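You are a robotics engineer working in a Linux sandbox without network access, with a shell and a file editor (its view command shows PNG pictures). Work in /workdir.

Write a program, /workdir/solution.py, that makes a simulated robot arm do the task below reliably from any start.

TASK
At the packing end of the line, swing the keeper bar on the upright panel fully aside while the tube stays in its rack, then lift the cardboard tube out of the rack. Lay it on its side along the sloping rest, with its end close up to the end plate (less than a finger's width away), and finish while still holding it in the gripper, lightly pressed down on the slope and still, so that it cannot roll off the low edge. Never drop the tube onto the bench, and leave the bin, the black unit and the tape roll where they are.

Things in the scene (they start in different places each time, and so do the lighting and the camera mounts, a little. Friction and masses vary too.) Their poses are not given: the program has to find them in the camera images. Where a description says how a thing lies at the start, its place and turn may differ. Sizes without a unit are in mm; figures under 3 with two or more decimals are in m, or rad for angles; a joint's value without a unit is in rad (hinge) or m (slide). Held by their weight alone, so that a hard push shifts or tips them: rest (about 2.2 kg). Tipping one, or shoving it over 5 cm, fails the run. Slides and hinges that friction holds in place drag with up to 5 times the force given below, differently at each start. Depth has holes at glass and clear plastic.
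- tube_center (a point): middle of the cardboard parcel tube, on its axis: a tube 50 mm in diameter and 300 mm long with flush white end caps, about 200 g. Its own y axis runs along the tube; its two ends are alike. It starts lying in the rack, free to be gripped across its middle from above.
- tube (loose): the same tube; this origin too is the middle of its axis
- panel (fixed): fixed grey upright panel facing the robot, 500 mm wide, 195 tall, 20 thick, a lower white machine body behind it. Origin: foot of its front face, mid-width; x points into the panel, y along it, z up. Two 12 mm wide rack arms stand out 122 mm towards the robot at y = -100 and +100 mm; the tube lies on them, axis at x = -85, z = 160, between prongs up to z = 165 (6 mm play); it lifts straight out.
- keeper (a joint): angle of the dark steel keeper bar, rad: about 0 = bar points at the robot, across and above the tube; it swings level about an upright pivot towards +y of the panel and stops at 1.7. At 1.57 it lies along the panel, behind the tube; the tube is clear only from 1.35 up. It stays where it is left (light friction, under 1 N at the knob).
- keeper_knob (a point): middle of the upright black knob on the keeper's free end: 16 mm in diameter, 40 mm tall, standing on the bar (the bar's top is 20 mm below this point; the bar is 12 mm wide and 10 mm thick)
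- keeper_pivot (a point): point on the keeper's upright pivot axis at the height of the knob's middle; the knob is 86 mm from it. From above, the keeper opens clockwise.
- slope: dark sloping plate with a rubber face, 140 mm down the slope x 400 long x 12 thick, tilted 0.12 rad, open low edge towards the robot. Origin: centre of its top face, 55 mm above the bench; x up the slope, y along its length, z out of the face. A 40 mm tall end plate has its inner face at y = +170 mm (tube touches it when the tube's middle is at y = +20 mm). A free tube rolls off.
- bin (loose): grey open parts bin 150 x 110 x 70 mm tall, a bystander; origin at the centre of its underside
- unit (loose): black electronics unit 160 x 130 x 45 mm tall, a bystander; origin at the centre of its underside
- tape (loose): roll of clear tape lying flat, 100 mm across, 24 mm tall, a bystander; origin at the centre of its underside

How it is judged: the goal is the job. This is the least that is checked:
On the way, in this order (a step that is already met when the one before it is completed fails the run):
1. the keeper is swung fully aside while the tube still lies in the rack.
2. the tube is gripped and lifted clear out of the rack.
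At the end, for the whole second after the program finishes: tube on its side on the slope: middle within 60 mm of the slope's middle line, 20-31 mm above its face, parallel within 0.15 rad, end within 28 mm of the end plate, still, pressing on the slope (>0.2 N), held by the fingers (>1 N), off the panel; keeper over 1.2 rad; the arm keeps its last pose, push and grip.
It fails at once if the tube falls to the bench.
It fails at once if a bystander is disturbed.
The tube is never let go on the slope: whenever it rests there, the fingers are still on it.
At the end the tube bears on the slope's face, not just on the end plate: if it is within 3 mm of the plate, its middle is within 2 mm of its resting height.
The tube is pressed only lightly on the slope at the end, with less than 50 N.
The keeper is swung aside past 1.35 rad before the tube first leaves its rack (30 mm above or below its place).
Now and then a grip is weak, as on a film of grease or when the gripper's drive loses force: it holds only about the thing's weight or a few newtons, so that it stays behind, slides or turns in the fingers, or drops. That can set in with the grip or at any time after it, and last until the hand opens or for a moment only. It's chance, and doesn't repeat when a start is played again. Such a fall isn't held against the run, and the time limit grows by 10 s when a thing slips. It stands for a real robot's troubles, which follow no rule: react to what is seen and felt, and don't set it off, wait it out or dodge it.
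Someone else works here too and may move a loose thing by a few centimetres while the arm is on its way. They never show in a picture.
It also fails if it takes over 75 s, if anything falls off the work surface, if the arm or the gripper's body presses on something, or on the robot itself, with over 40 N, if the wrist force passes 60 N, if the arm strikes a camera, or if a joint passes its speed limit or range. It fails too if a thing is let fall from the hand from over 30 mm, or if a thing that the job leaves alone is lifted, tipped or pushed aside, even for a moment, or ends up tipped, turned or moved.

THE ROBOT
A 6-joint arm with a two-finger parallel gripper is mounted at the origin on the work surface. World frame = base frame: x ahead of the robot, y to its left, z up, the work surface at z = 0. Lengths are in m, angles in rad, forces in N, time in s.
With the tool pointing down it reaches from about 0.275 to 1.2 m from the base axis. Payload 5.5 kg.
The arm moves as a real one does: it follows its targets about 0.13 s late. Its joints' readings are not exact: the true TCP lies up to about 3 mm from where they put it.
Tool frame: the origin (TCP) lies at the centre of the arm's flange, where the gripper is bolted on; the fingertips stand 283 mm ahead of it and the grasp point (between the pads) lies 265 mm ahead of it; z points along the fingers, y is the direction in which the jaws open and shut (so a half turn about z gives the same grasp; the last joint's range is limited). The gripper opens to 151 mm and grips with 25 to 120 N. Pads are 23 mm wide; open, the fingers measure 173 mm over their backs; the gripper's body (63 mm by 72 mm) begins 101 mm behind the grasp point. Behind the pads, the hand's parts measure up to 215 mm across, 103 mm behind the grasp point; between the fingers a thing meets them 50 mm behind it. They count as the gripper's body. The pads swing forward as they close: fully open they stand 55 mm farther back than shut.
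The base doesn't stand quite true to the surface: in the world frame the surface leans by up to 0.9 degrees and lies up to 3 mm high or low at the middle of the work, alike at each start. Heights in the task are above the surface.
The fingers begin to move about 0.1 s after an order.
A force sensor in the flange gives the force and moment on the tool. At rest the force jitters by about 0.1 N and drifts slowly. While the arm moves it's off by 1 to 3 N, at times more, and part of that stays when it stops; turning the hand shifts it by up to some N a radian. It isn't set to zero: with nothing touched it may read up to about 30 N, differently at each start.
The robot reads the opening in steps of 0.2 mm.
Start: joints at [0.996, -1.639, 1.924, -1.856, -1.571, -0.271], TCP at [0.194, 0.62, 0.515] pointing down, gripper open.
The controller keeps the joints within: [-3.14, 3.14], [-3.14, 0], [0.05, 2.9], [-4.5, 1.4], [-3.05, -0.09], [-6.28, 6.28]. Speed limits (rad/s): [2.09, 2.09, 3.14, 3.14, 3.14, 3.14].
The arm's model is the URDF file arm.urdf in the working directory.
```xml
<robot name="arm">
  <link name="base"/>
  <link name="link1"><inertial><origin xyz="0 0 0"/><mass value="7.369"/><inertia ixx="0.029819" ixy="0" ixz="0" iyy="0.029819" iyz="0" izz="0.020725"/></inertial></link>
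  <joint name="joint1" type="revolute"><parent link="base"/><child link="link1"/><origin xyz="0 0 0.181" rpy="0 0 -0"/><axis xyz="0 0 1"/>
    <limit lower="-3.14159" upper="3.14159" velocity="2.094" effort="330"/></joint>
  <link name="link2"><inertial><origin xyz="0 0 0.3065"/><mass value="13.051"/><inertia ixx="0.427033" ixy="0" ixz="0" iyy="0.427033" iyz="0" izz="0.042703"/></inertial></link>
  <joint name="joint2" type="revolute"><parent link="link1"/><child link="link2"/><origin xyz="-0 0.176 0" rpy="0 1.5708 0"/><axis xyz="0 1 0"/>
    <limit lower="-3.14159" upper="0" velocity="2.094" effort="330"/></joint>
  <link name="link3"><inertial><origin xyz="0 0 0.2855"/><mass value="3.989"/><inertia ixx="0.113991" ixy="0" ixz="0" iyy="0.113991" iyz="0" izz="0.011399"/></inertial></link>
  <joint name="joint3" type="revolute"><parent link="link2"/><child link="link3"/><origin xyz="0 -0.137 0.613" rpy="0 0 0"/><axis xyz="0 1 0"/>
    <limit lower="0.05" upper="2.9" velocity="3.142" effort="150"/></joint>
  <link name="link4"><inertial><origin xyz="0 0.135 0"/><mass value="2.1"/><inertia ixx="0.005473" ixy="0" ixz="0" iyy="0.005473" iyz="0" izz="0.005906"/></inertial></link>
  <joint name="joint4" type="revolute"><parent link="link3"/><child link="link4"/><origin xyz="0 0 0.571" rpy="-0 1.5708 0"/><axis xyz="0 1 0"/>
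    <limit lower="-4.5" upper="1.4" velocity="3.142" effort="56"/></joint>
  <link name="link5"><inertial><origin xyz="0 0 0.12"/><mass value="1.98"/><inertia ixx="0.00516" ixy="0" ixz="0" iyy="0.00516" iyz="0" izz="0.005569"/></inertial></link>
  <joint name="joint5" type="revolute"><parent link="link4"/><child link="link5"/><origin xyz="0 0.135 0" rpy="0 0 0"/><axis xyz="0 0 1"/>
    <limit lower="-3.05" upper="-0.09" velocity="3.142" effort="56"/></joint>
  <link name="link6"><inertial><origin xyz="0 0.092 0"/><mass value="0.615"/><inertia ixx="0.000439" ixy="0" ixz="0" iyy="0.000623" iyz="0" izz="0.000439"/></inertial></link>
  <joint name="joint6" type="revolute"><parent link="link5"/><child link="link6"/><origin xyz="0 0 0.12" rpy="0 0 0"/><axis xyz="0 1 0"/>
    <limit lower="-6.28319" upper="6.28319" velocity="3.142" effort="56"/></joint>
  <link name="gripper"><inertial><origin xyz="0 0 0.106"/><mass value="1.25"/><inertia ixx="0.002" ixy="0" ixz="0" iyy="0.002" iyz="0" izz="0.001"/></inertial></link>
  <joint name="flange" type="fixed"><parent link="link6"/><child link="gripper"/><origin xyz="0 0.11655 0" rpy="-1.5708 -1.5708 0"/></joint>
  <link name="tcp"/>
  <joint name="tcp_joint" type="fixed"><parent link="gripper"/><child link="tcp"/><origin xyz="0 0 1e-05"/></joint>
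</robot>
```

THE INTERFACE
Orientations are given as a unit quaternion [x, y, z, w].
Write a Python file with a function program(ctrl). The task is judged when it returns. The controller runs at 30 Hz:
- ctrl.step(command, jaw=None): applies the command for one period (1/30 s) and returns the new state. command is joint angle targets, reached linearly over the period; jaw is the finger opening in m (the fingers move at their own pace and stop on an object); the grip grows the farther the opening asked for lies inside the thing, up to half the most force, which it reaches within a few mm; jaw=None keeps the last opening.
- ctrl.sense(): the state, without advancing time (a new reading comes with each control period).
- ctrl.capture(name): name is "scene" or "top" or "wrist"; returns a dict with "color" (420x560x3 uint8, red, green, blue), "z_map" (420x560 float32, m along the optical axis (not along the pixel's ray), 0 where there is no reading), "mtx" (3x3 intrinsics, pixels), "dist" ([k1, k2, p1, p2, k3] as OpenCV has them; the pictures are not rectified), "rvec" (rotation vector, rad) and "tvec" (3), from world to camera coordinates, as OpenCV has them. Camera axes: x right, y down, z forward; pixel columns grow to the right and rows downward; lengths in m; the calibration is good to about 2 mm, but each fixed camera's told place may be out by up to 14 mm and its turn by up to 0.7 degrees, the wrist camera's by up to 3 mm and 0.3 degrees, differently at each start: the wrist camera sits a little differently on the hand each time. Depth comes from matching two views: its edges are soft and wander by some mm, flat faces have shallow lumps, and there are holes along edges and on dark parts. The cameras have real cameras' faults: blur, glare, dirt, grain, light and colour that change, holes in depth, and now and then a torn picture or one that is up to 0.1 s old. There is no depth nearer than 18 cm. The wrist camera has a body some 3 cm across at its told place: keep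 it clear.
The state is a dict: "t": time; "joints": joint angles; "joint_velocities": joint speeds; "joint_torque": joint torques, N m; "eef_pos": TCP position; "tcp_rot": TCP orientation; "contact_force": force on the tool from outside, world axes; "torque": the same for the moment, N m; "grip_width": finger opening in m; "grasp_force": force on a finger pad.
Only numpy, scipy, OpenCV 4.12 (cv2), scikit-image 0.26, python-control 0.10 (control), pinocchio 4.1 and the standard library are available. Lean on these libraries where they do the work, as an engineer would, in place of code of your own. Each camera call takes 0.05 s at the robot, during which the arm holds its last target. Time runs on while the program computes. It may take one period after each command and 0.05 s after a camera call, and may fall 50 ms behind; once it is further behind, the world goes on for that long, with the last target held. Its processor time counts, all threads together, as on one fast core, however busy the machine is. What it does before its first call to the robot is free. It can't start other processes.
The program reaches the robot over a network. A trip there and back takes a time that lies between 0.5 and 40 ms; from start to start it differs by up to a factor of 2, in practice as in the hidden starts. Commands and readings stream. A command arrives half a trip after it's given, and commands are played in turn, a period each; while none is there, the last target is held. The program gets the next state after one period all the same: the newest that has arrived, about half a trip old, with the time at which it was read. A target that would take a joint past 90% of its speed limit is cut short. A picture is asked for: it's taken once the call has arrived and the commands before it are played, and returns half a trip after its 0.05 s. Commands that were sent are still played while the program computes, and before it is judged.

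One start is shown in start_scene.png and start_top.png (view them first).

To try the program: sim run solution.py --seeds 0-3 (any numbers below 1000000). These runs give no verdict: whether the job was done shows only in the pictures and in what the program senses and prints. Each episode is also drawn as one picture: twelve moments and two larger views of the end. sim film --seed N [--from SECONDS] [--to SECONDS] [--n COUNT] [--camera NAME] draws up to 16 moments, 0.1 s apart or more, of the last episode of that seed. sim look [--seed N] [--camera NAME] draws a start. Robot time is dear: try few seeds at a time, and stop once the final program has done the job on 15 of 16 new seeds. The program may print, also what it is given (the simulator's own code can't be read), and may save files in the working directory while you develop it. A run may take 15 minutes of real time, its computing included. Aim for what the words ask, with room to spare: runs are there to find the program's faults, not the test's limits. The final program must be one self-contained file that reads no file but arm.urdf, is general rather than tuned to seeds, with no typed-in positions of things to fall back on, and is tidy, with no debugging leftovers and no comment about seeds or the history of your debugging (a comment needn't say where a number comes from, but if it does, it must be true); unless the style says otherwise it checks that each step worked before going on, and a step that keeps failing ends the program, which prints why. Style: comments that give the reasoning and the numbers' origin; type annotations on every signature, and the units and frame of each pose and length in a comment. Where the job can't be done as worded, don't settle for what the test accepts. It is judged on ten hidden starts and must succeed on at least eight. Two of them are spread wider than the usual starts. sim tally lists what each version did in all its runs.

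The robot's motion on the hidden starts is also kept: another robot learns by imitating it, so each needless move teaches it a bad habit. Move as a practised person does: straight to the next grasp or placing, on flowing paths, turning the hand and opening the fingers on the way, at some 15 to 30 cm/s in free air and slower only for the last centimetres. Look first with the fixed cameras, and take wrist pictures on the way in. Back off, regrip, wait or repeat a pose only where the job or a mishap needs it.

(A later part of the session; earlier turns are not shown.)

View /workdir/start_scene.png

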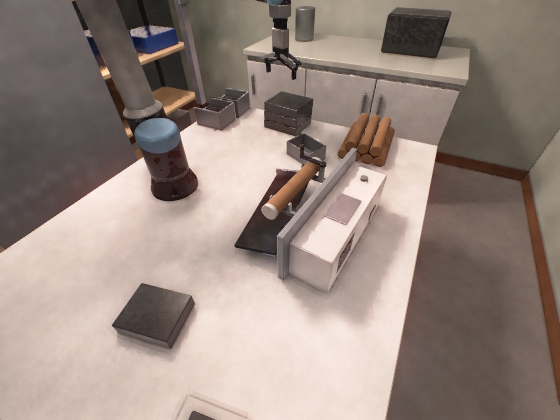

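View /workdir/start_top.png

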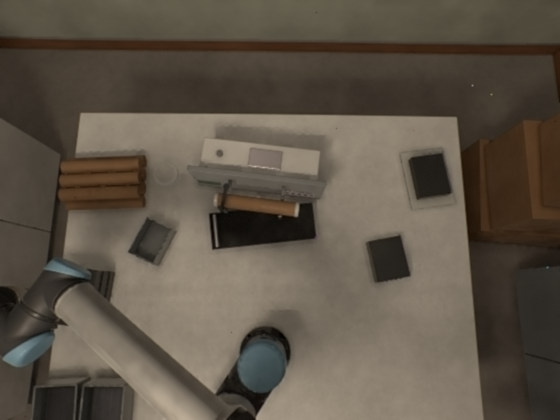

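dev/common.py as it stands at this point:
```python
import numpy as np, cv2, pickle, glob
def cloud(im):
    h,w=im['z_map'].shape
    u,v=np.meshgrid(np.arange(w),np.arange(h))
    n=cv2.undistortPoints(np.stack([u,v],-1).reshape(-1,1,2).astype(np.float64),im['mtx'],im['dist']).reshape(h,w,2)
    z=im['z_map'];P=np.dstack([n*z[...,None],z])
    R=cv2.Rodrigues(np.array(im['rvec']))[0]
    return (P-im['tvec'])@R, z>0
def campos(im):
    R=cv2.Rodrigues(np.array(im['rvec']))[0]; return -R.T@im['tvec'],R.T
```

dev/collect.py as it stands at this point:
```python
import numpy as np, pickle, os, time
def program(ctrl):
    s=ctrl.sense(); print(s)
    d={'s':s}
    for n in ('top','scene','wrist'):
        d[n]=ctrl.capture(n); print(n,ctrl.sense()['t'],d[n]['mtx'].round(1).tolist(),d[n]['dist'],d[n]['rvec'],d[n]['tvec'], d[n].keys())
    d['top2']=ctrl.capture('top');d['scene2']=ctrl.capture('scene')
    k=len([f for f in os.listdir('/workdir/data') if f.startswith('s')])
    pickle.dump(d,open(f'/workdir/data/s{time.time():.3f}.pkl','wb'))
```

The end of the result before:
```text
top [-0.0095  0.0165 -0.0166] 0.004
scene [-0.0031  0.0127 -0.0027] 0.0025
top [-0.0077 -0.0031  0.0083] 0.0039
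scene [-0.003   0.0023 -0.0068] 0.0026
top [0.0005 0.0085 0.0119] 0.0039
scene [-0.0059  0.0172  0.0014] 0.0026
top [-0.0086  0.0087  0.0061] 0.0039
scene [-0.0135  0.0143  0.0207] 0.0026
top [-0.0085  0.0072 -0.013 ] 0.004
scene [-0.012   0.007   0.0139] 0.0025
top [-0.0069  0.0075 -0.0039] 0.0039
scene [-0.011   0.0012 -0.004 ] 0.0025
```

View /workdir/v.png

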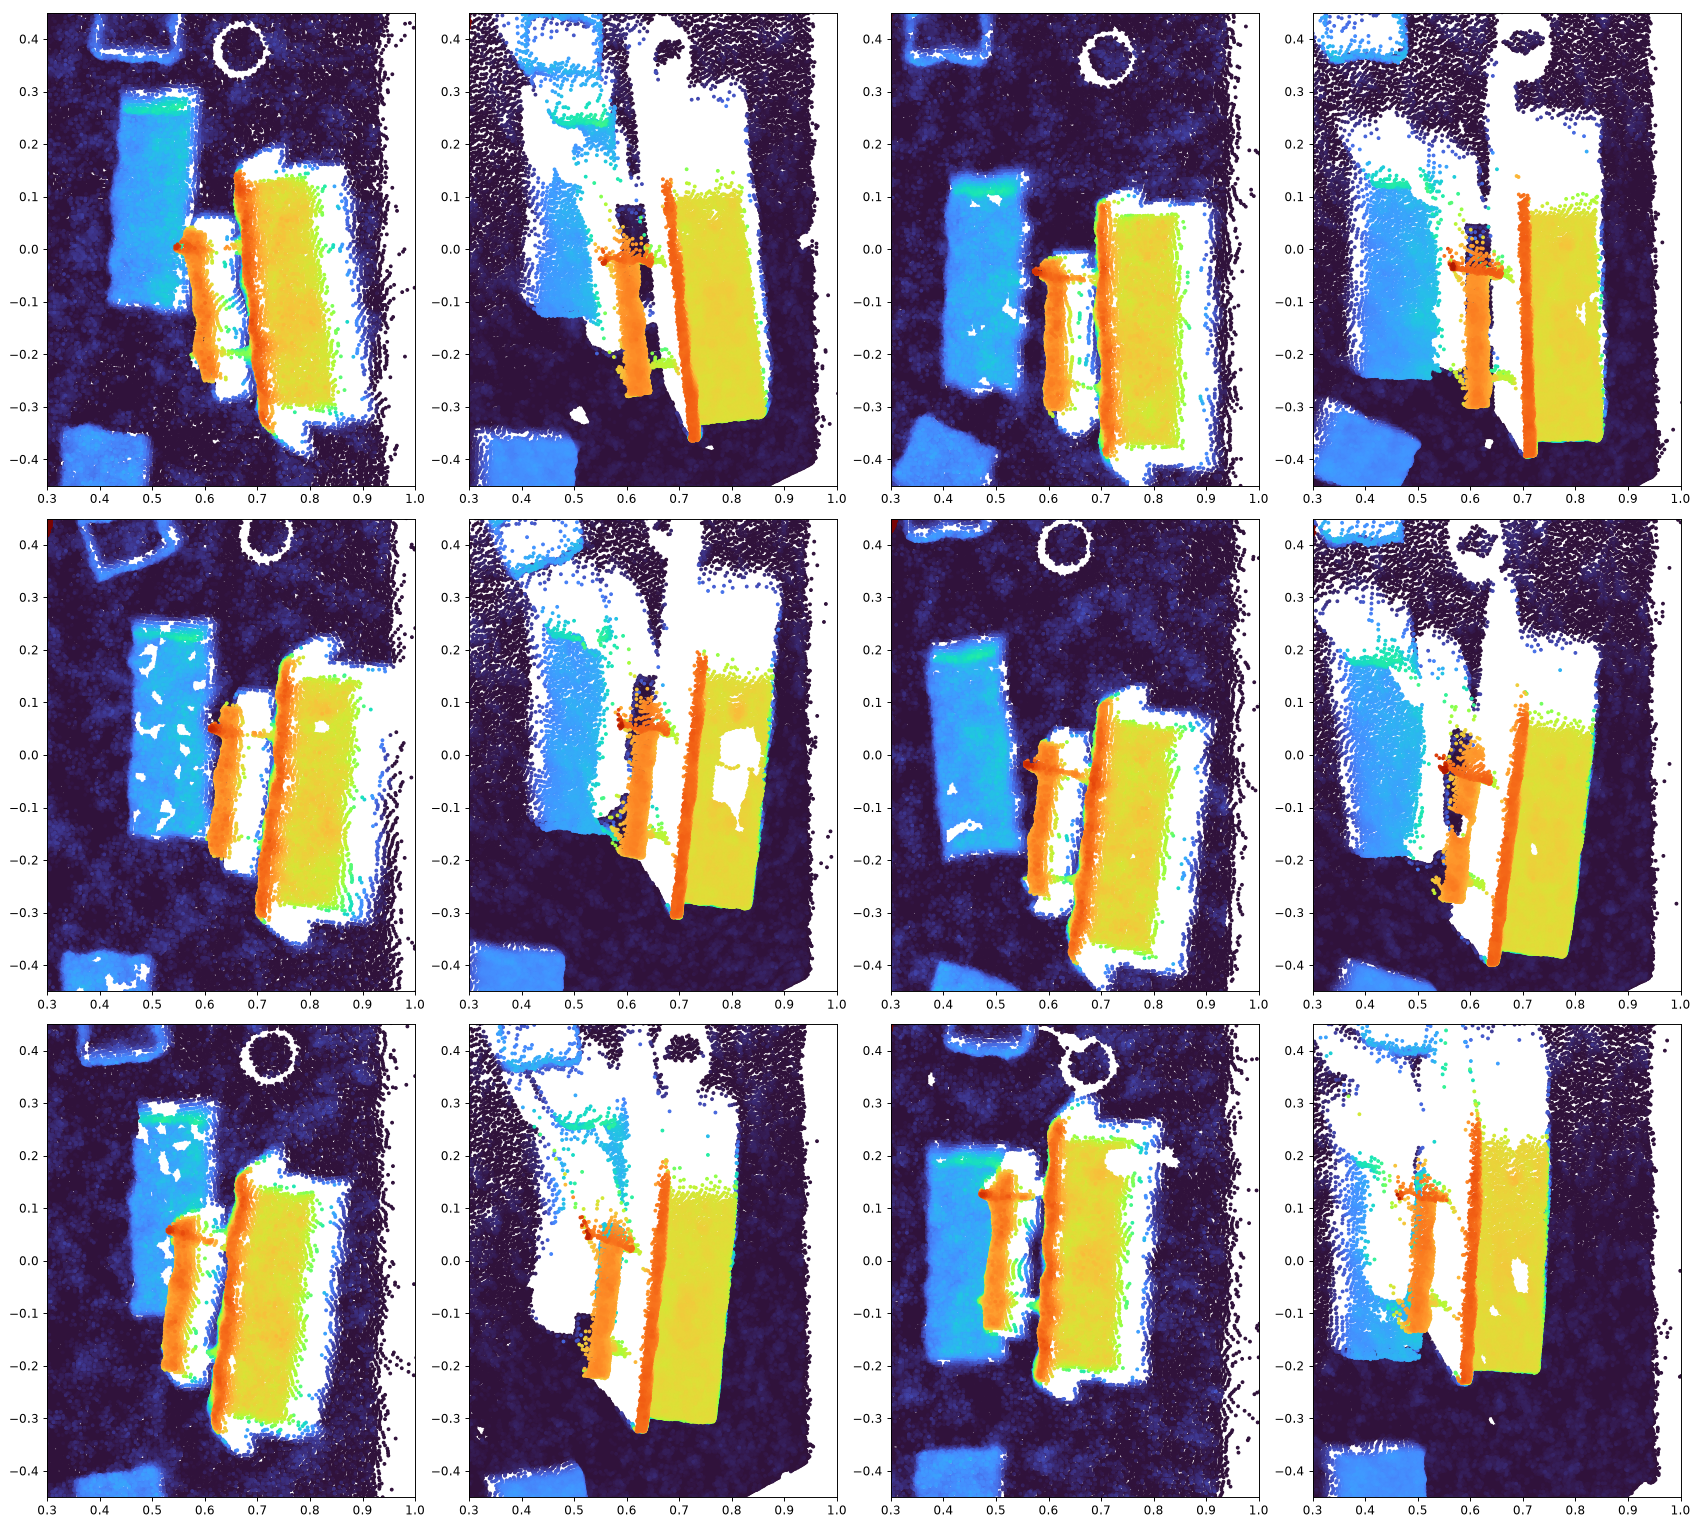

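```bash
cd /workdir; cat > dev/explore.py <<'E'
import numpy as np, cv2, pickle, time, pinocchio as pin
from scipy import ndimage as ndi
M=pin.buildModelFromUrdf('/workdir/arm.urdf');D=M.createData();F=M.getFrameId('tcp')
def rot(yaw):
    c,s=np.cos(yaw),np.sin(yaw); return np.array([[c,s,0],[s,-c,0],[0,0,-1.]])
def ik(p,q):
    R=rot(p[3]);T=pin.SE3(R,p[:3]-.265*R[:,2]);q=q.copy()
    for i in range(10):
        pin.framesForwardKinematics(M,D,q);e=pin.log6(D.oMf[F].actInv(T)).vector
        if abs(e).max()<1e-6:break
        q+=np.linalg.solve(pin.computeFrameJacobian(M,D,q,F),e)
    return q
def cloud(im):
    h,w=im['z_map'].shape
    u,v=np.meshgrid(np.arange(w),np.arange(h))
    n=cv2.undistortPoints(np.stack([u,v],-1).reshape(-1,1,2).astype(np.float64),im['mtx'],im['dist']).reshape(h,w,2)
    z=im['z_map'];P=np.dstack([n*z[...,None],z])
    R=cv2.Rodrigues(np.array(im['rvec']))[0]
    return (P-im['tvec'])@R, z>0
def program(ctrl):
    s=ctrl.sense();d={'top':ctrl.capture('top'),'scene':ctrl.capture('scene'),'w':[]}
    P,ok=cloud(d['top']);P=P[ok];P=P[(P[:,0]>.35)&(P[:,0]<1.1)&(abs(P[:,1])<.5)]
    P[:,2]-=np.median(P[abs(P[:,2])<.04,2])
    Q=P[(P[:,2]>.183)&(P[:,2]<.22)]
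    best=(0,)
    for a in np.arange(-.6,.6,.01):
        x=Q[:,:2]@[np.cos(a),np.sin(a)];h,e=np.histogram(x,np.arange(.3,1,.005));h=np.convolve(h,np.ones(4),'same')
        if h.max()>best[0]:best=(h.max(),a,e[h.argmax()])
    _,a,x=best;ex=np.array([np.cos(a),np.sin(a)]);ey=np.array([-ex[1],ex[0]])
    y=(Q[abs(Q[:,:2]@ex-x)<.02,:2]@ey);y=np.percentile(y,[2,98]).mean();o=(x-.01)*ex+y*ey;print(o,a)
    d['panel']=(o,a)
    q=s['joints'].copy();pin.framesForwardKinematics(M,D,q);T=D.oMf[F];cur=np.r_[T.translation+.265*T.rotation[:,2],np.arctan2(T.rotation[1,0],T.rotation[0,0])]
    def snap(tag):
        s0=ctrl.sense();im=ctrl.capture('wrist');d['w'].append((tag,im,s0,ctrl.sense()))
    log=[]
    def go(p,T,jaw,snaps=()):
        nonlocal q,cur
        n=int(T*30)
        for i in range(1,n+1):
            u=i/n;u=u**3*(10-15*u+6*u*u);pp=cur+(p-cur)*u;q=ik(pp,q);st=ctrl.step(q,jaw);log.append((pp,q,st))
            if i in snaps:snap('mv')
        cur=p
        for i in range(8):st=ctrl.step(q,jaw);log.append((p,q,st))
    L=lambda x,y,z,yaw:np.r_[o+x*ex+y*ey,z,a+yaw]
    go(np.r_[cur[:2],.33,cur[3]],.7,.05)
    go(L(-.125,.1,.36,np.pi),3.5,.05,(60,70,80));snap('a')
    go(L(-.125,.1,.30,np.pi),.8,.05);snap('b')
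    go(L(-.125,.1,.30,np.pi*.8),.8,.05);snap('c')
    go(L(-.06,.16,.30,np.pi/2),1.2,.08);snap('d')
    go(L(-.085,0,.29,np.pi/2),1.2,.08);snap('e')
    d['log']=log
    pickle.dump(d,open(f'/workdir/data/e{o[0]:.3f}_{o[1]:.3f}.pkl','wb'))
E
sim run dev/explore.py --seeds 0-5; ls data pics
```

```text
seed 0: ran (11.62 s)
  peaks (forces smoothed over 0.04 s; joint_speed as a share of its limit): {'wrist_N': 4.08, 'joint_speed': 0.58}
  printed:
    [ 0.66789858 -0.1470066 ] -0.10999999999999954
seed 1: ran (11.62 s)
  peaks (forces smoothed over 0.04 s; joint_speed as a share of its limit): {'wrist_N': 3.82, 'joint_speed': 0.59}
  printed:
    [ 0.67921902 -0.07198649] 0.09000000000000064
seed 2: ran (11.62 s)
  peaks (forces smoothed over 0.04 s; joint_speed as a share of its limit): {'wrist_N': 4.23, 'joint_speed': 0.53}
  printed:
    [ 0.72158845 -0.07184529] -0.11999999999999955
seed 3: ran (11.62 s)
  peaks (forces smoothed over 0.04 s; joint_speed as a share of its limit): {'wrist_N': 4.23, 'joint_speed': 0.61}
  printed:
    [ 0.70000229 -0.15626708] 0.030000000000000582
seed 4: ran (11.62 s)
  peaks (forces smoothed over 0.04 s; joint_speed as a share of its limit): {'wrist_N': 3.96, 'joint_speed': 0.54}
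  printed:
    [ 0.63593294 -0.07205954] -0.10999999999999954
seed 5: ran (11.62 s)
  peaks (forces smoothed over 0.04 s; joint_speed as a share of its limit): {'wrist_N': 3.1, 'joint_speed': 0.51}
  printed:
    [0.59190943 0.02340369] -0.04999999999999949
seed 0 drawn, picture: /workdir/pics/film_12_0.png
seed 1 drawn, picture: /workdir/pics/film_12_1.png
seed 2 drawn, picture: /workdir/pics/film_12_2.png
seed 3 drawn, picture: /workdir/pics/film_12_3.png
seed 4 drawn, picture: /workdir/pics/film_12_4.png
seed 5 drawn, picture: /workdir/pics/film_12_5.png
6 run
data:
e0.592_0.023.pkl
e0.636_-0.072.pkl
e0.668_-0.147.pkl
e0.679_-0.072.pkl
e0.700_-0.156.pkl
e0.722_-0.072.pkl
s1799216848.621.pkl
s1799216848.742.pkl
s1799216848.929.pkl
s1799216849.127.pkl
s1799216854.183.pkl
s1799216854.296.pkl

pics:
film_12_0.png
film_12_1.png
film_12_2.png
film_12_3.png
film_12_4.png
film_12_5.png
```

```bash
cd /workdir/dev; cat > v3.py <<'E'
from common import *
import matplotlib; matplotlib.use('Agg'); import matplotlib.pyplot as plt
import sys
d=pickle.load(open(sys.argv[1],'rb'))
fig,ax=plt.subplots(4,4,figsize=(22,17));ax=ax.ravel()
for i,(t,im,s0,s1) in enumerate(d['w']):
    P,ok=cloud(im);ax[2*i].imshow(im['color']);ax[2*i].set_title(t);ax[2*i+1].imshow(np.where(ok,P[...,2],np.nan),vmin=-.01,vmax=.26,cmap='turbo')
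    print(t,s0['t'],s1['t'],s0['eef_pos'],s1['eef_pos'],campos(im)[0],s1['grip_width'])
plt.tight_layout();plt.savefig('../v.png',dpi=90)
E
python3 v3.py ../data/e0.636_-0.072.pkl
```

View /workdir/v.png

View /workdir/pics/film_12_5.png

```text
mv 3.0667 3.125 [0.38194251 0.2904559  0.61213259] [0.39169181 0.27313785 0.61308539] [0.31206052 0.33838024 0.55091939] 0.049951999999999996
mv 3.4583 3.5083 [0.43662794 0.19374267 0.61715587] [0.44397085 0.18078719 0.61778739] [0.35586394 0.21925786 0.55587552] 0.049951999999999996
mv 3.8417 3.8917 [0.48050889 0.11590556 0.62112757] [0.48574697 0.10665212 0.62162142] [0.3959913  0.12181185 0.55991201] 0.049951999999999996
a 4.9917 5.0417 [0.52266534 0.04102306 0.62503221] [0.52267998 0.04102956 0.62500746] [0.43899943 0.02771751 0.56375273] 0.049951999999999996
b 6.1083 6.1583 [0.52266718 0.04108309 0.56499345] [0.5226475  0.04106543 0.56499196] [0.43899541 0.02771531 0.50376416] 0.049951999999999996
c 7.225 7.275 [0.52265949 0.04105263 0.56497932] [0.52264611 0.04105501 0.5650086 ] [0.44711797 0.07940619 0.50375488] 0.049951999999999996
d 8.7417 8.8 [0.5938598  0.09353706 0.56497565] [0.59385385 0.09356775 0.56501022] [0.5804879  0.17721834 0.50374539] 0.079968
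e 10.2667 10.3167 [ 0.55142941 -0.0626811   0.55498271] [ 0.55144409 -0.062731    0.5549806 ] [0.53811242 0.02094468 0.49375635] 0.079968
```

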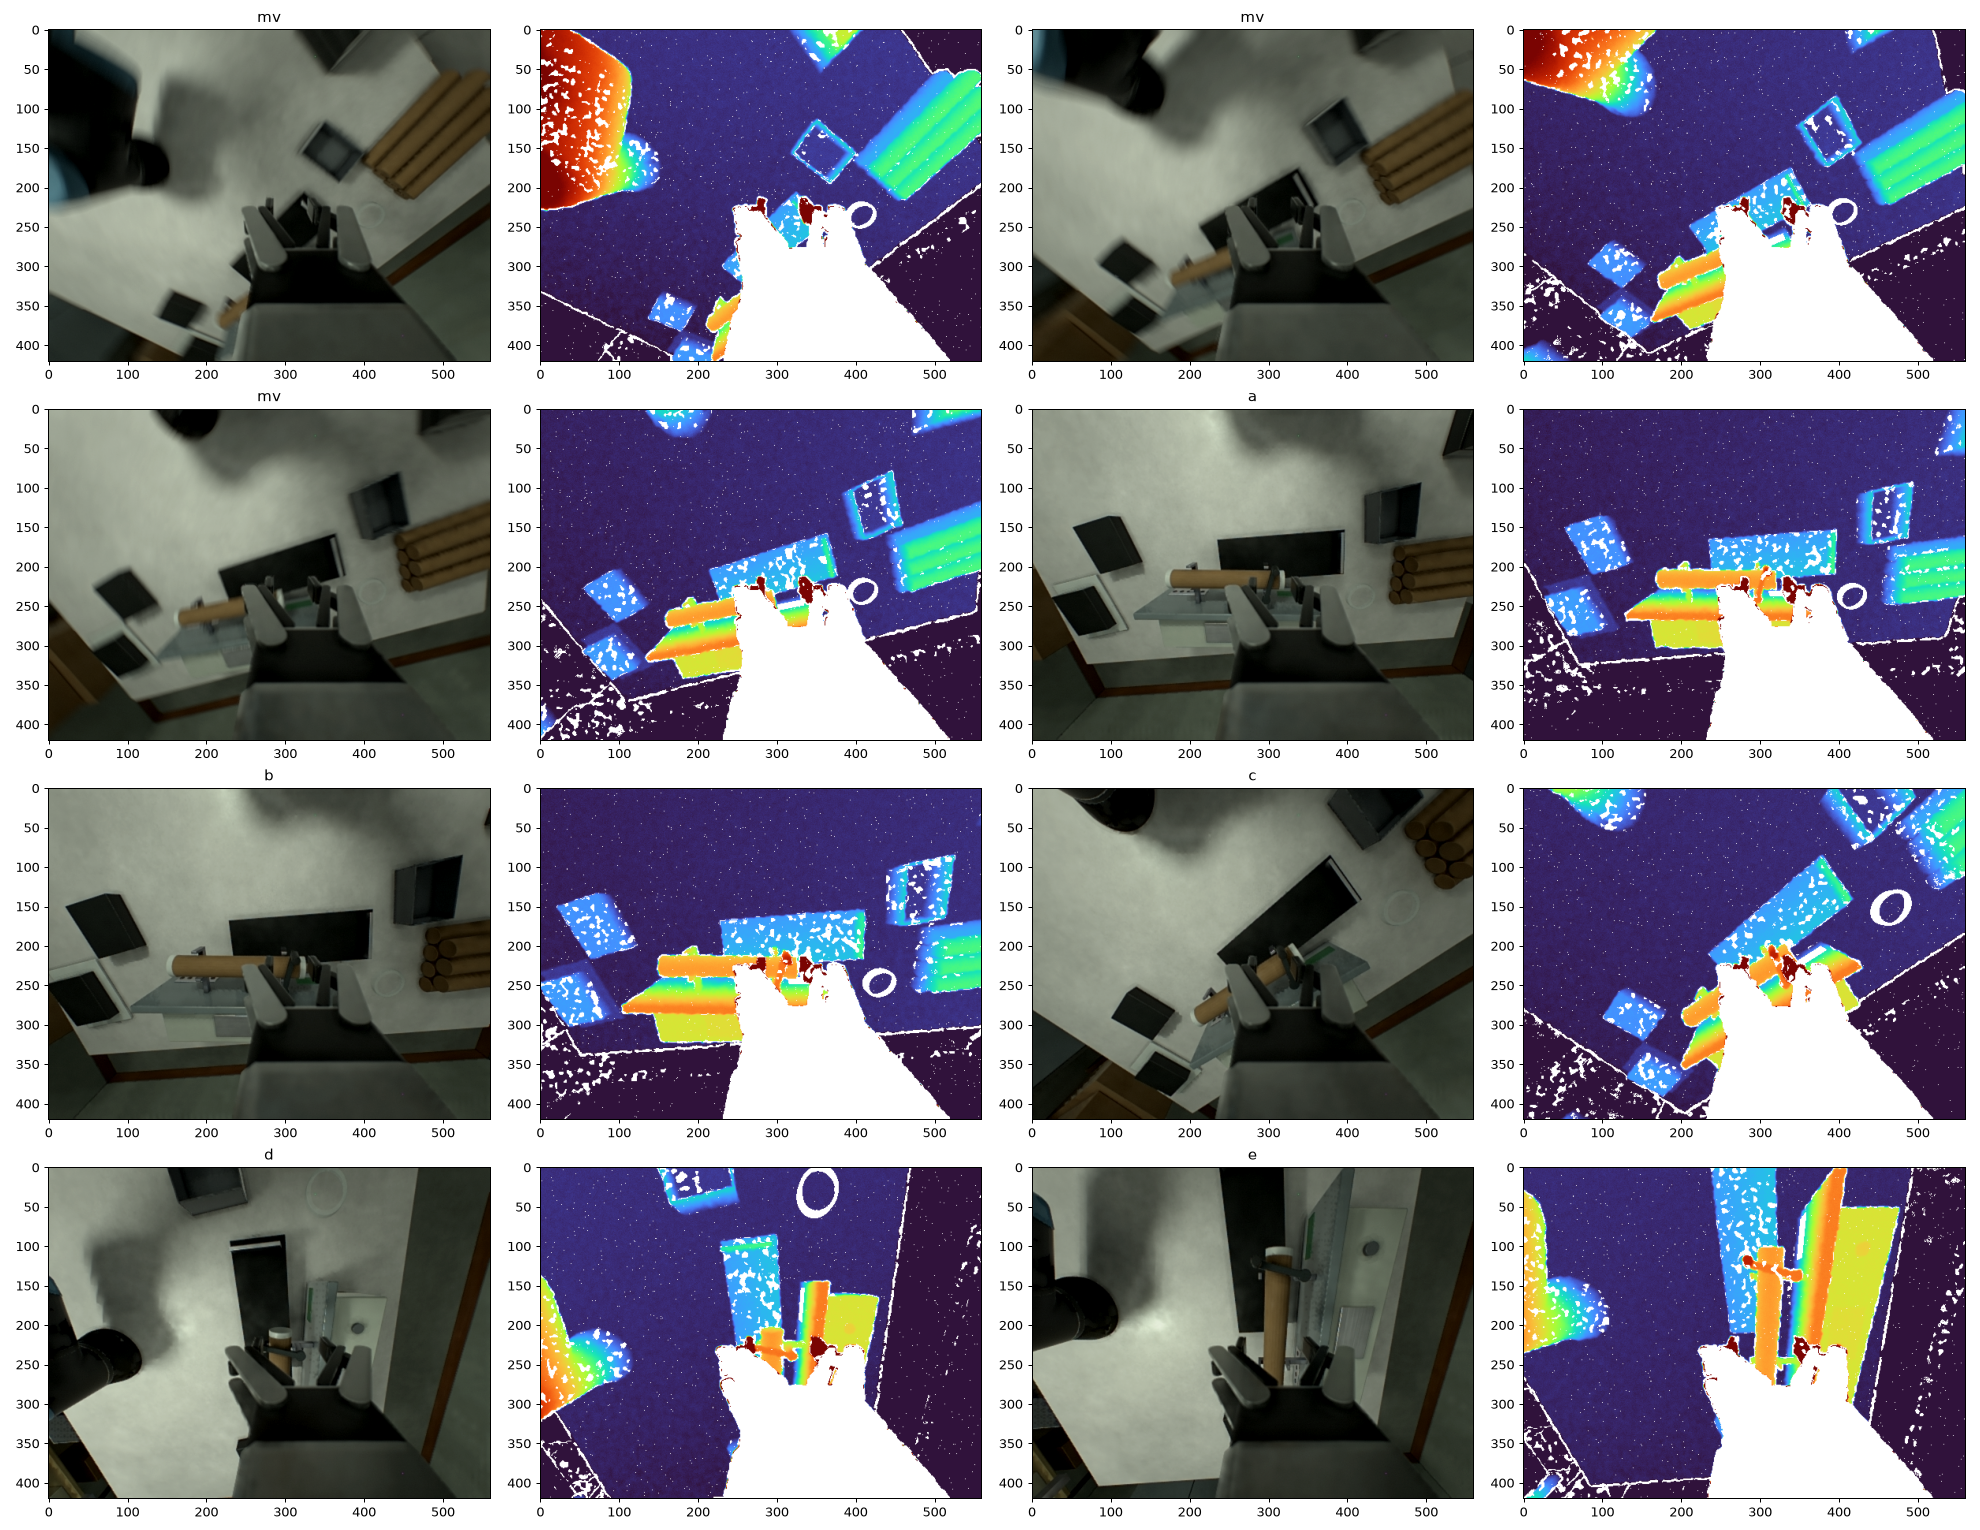

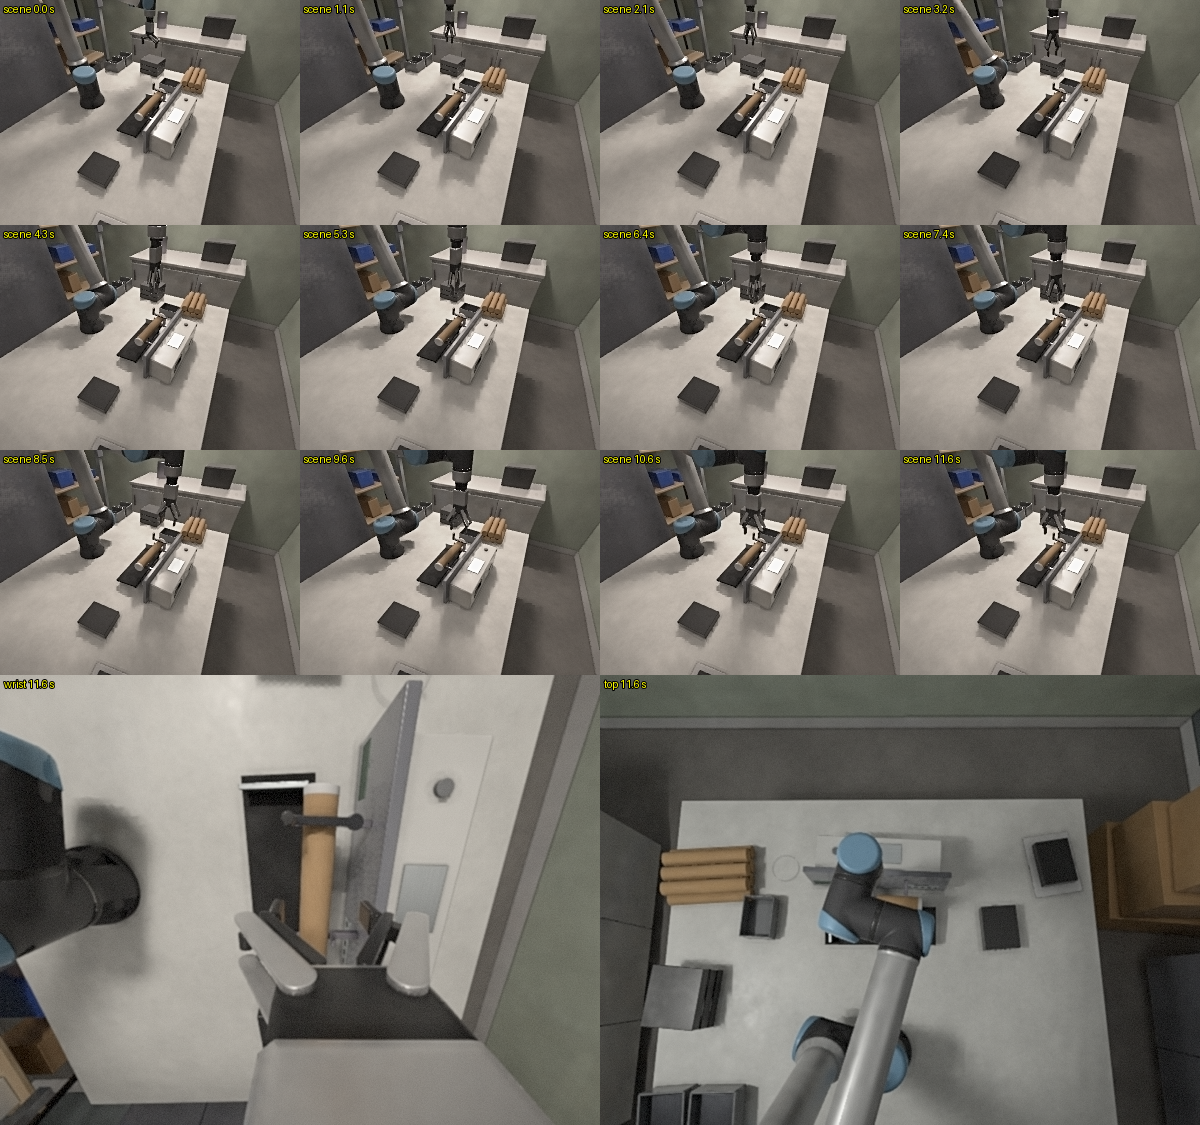

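```bash
cd /workdir/dev; cat > v4.py <<'E'
from common import *
import matplotlib; matplotlib.use('Agg'); import matplotlib.pyplot as plt
import sys
d=pickle.load(open(sys.argv[1],'rb'));o,a=d['panel']
R=np.array([[np.cos(a),-np.sin(a),0],[np.sin(a),np.cos(a),0],[0,0,1]])
fig,ax=plt.subplots(3,4,figsize=(22,17))
for j,i in enumerate((3,4,6,7)):
    t,im,s0,s1=d['w'][i]
    P,ok=cloud(im);C=im['color'][ok]/255;P=P[ok];P=(P-np.r_[o,0])@R
    m=(P[:,0]>-.3)&(P[:,0]<.06)&(abs(P[:,1])<.42)&(P[:,2]<.26);P=P[m];C=C[m]
    k=np.argsort(P[:,2]);P=P[k];C=C[k]
    m=(P[:,2]>.1)&(P[:,0]>-.16)&(abs(P[:,1])<.2)
    ax[0,j].scatter(P[m,0],P[m,1],c=P[m,2],s=8,cmap='turbo',vmin=.1,vmax=.25);ax[0,j].set_aspect(1);ax[0,j].grid()
    m=(abs(P[:,1]-.1)<.03)&(P[:,0]>-.16)&(P[:,2]>.08)
    ax[1,j].scatter(P[m,0],P[m,2],c=C[m],s=8);ax[1,j].set_aspect(1);ax[1,j].grid()
    m=(P[:,0]<-.13)&(P[:,0]>-.18)&(P[:,2]<.15)&(P[:,1]>.2)
    ax[2,j].scatter(P[m,1],P[m,2],c=C[m],s=8);ax[2,j].set_aspect(1);ax[2,j].grid()
plt.tight_layout();plt.savefig('../v.png',dpi=90)
ims=[cv2.resize(d['w'][i][1]['color'][a:a+140,b:b+180,::-1],None,fx=5,fy=5,interpolation=cv2.INTER_CUBIC) for i,a,b in((3,140,240),(4,140,240),(6,140,220),(7,60,220))]
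cv2.imwrite('../w.png',(255*(np.vstack([np.hstack(ims[:2]),np.hstack(ims[2:])])/255)**.6).astype('u1'))
E
python3 v4.py ../data/e0.636_-0.072.pkl
```

View /workdir/v.png

View /workdir/w.png

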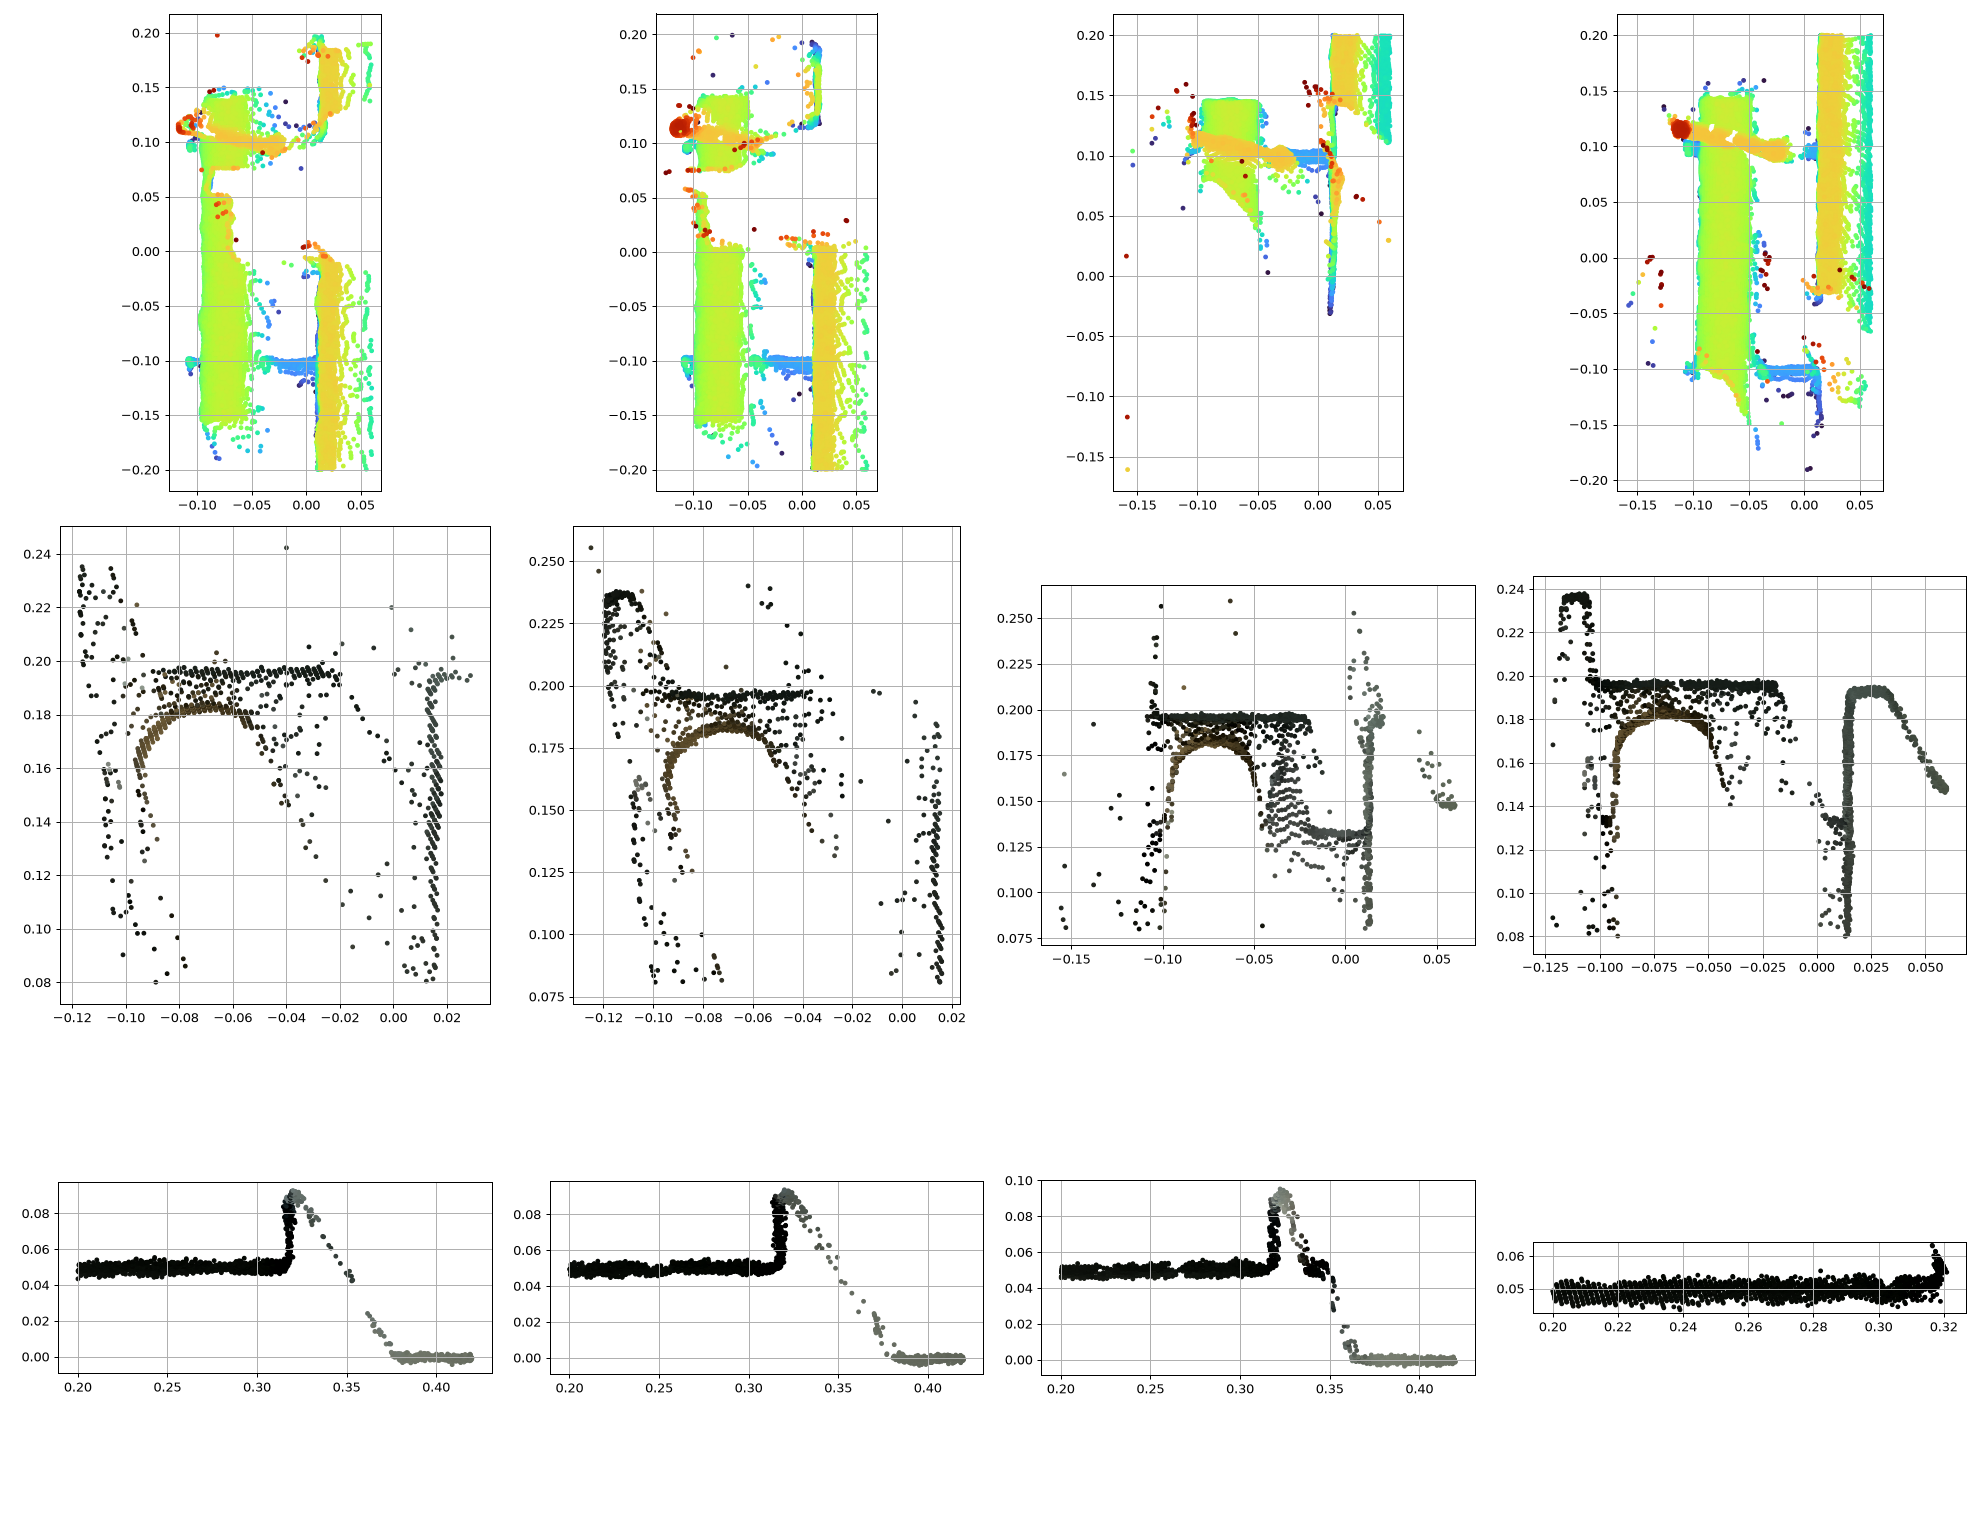

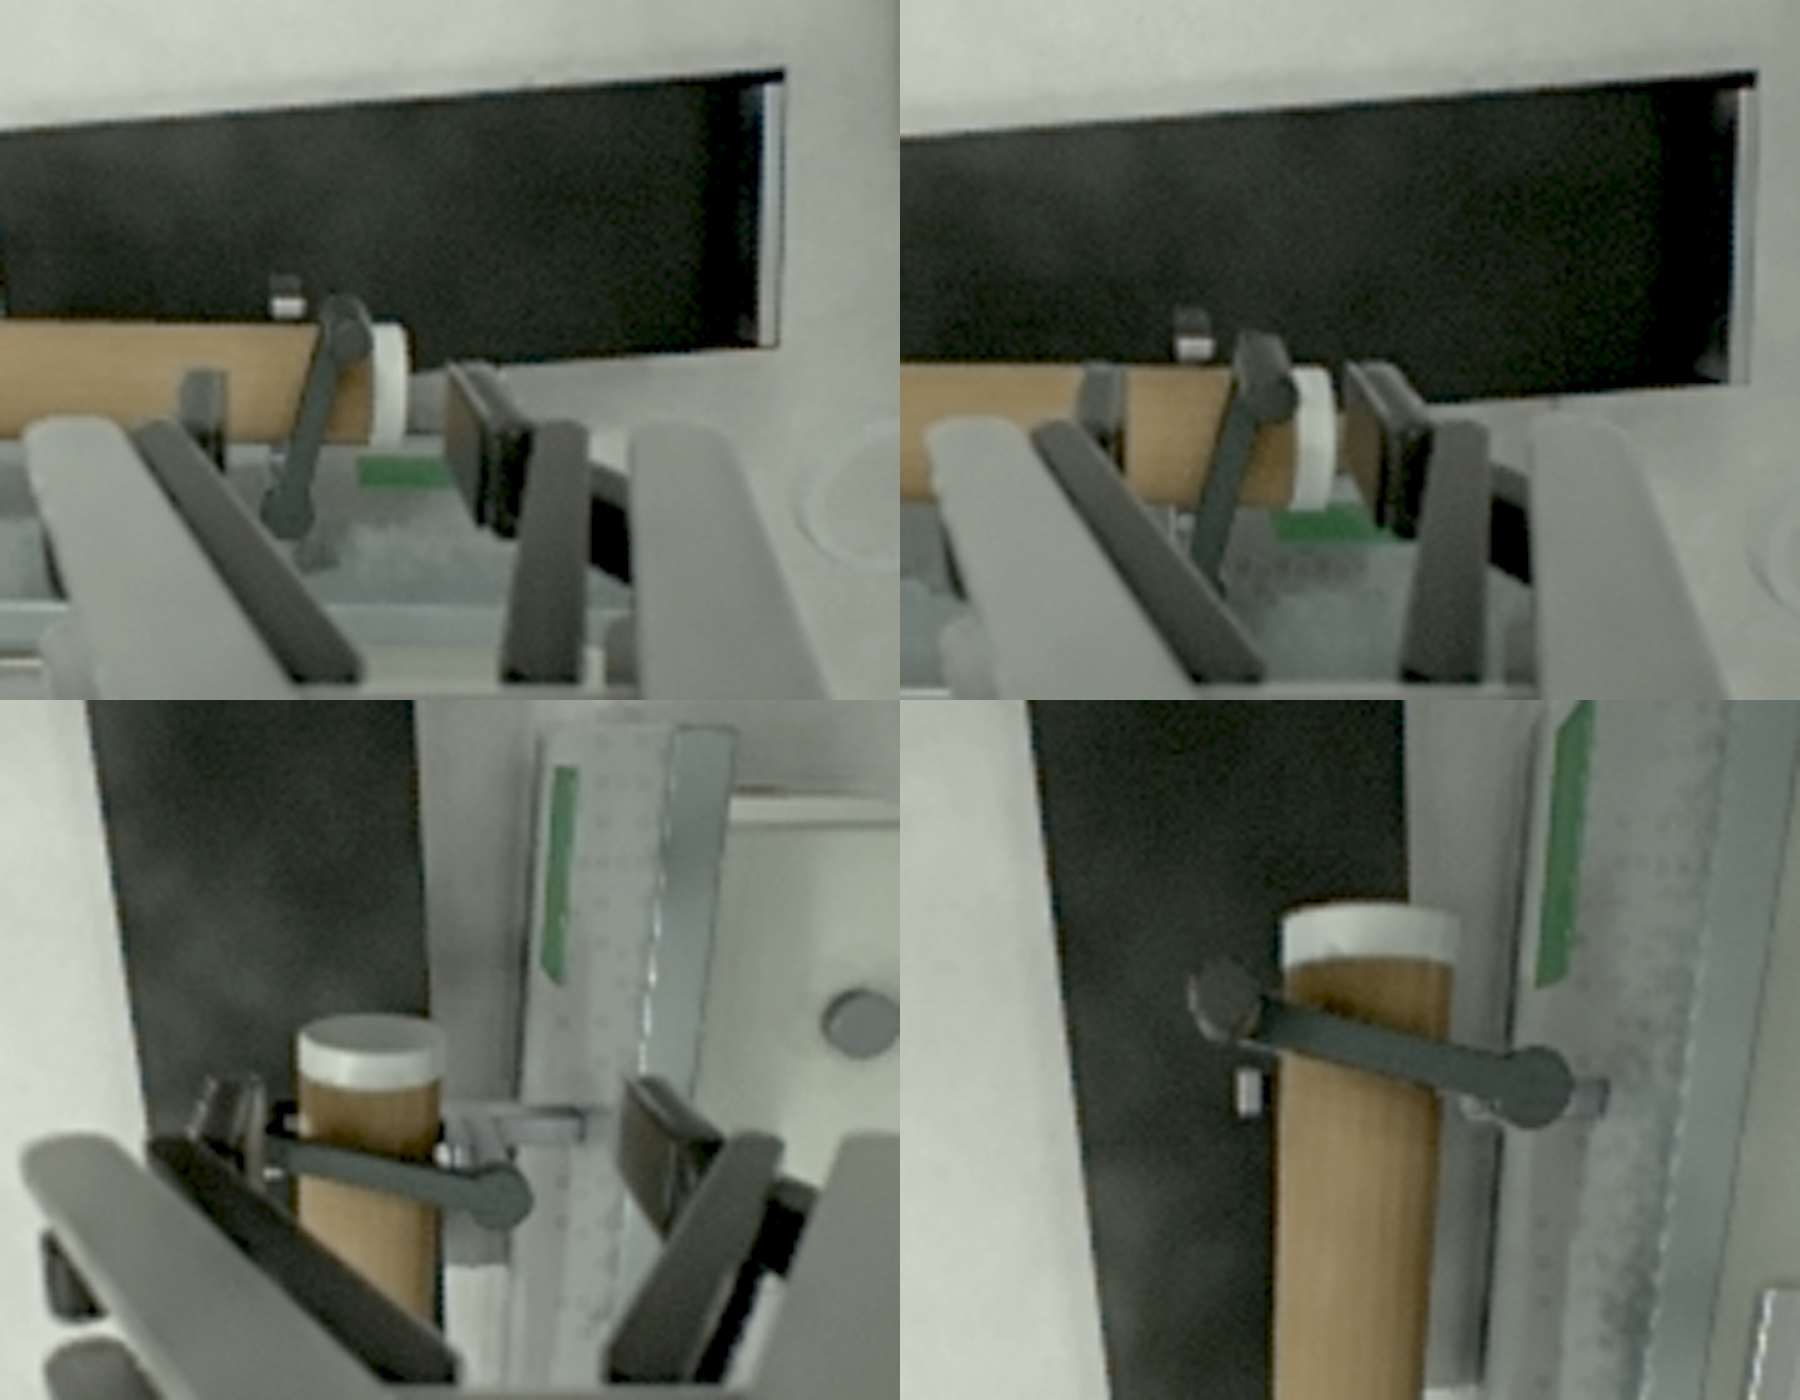

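```bash
cd /workdir; cat > dev/collect.py <<'E'
import pickle, time
def program(ctrl):
    d={n:ctrl.capture(n) for n in ('top','scene')}
    pickle.dump(d,open(f'/workdir/data/s{time.time():.4f}.pkl','wb'))
E
sim run dev/collect.py --seeds 6-35 | tail -1
python3 - <<'E'
s=open('/workdir/dev/explore.py').read()
i=s.index("    go(L(-.125,.1,.36");j=s.index("    d['log']")
s=s[:i]+"""    go(L(-.16,.1,.45,np.pi),3.5,.05);snap('a')
    for k in range(2):
        go(L(-.16,.1,.30,np.pi),1.2,.05,range(9,30,2));snap('a')
        go(L(-.16,.1,.45,np.pi),1.2,.05,range(9,30,2));snap('a')
"""+s[j:].replace('data/e','data/m')
open('/workdir/dev/explore2.py','w').write(s)
E
sim run dev/explore2.py --seeds 6 | head -5
cd dev; cat > v5.py <<'E'
from common import *
d=pickle.load(open(glob.glob('../data/m*')[0],'rb'))
for t,im,s0,s1 in d['w']:
    P,ok=cloud(im);Q=P[ok];Q=Q[(abs(Q[:,2])<.04)&(Q[:,0]>.3)&(Q[:,0]<.6)&(abs(Q[:,1])<.4)]
    print(t,round(s1['t']-s0['t'],3),np.round([s0['eef_pos'][2],campos(im)[0][2]+.0613,s1['eef_pos'][2],np.median(Q[:,2])],4))
d=pickle.load(open('../data/e0.636_-0.072.pkl','rb'))
for p,q,s in d['log'][::6]: print(round(s['t'],2),p.round(3),s['contact_force'].round(1),s['torque'].round(2),s['grip_width'])
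E
python3 v5.py
```

```text
30 run
seed 6: stopped at 13.27 s: the program stopped with an error, or used up its computing time (13.27 s)
  peaks (forces smoothed over 0.04 s; joint_speed as a share of its limit): {'wrist_N': 1.86, 'joint_speed': 0.57}
  printed:
    Traceback (most recent call last):
      File "/workdir/dev/explore2.py", line 51, in program
Traceback (most recent call last):
  File "/workdir/dev/v5.py", line 2, in <module>
    d=pickle.load(open(glob.glob('../data/m*')[0],'rb'))
_pickle.UnpicklingError: pickle data was truncated
```

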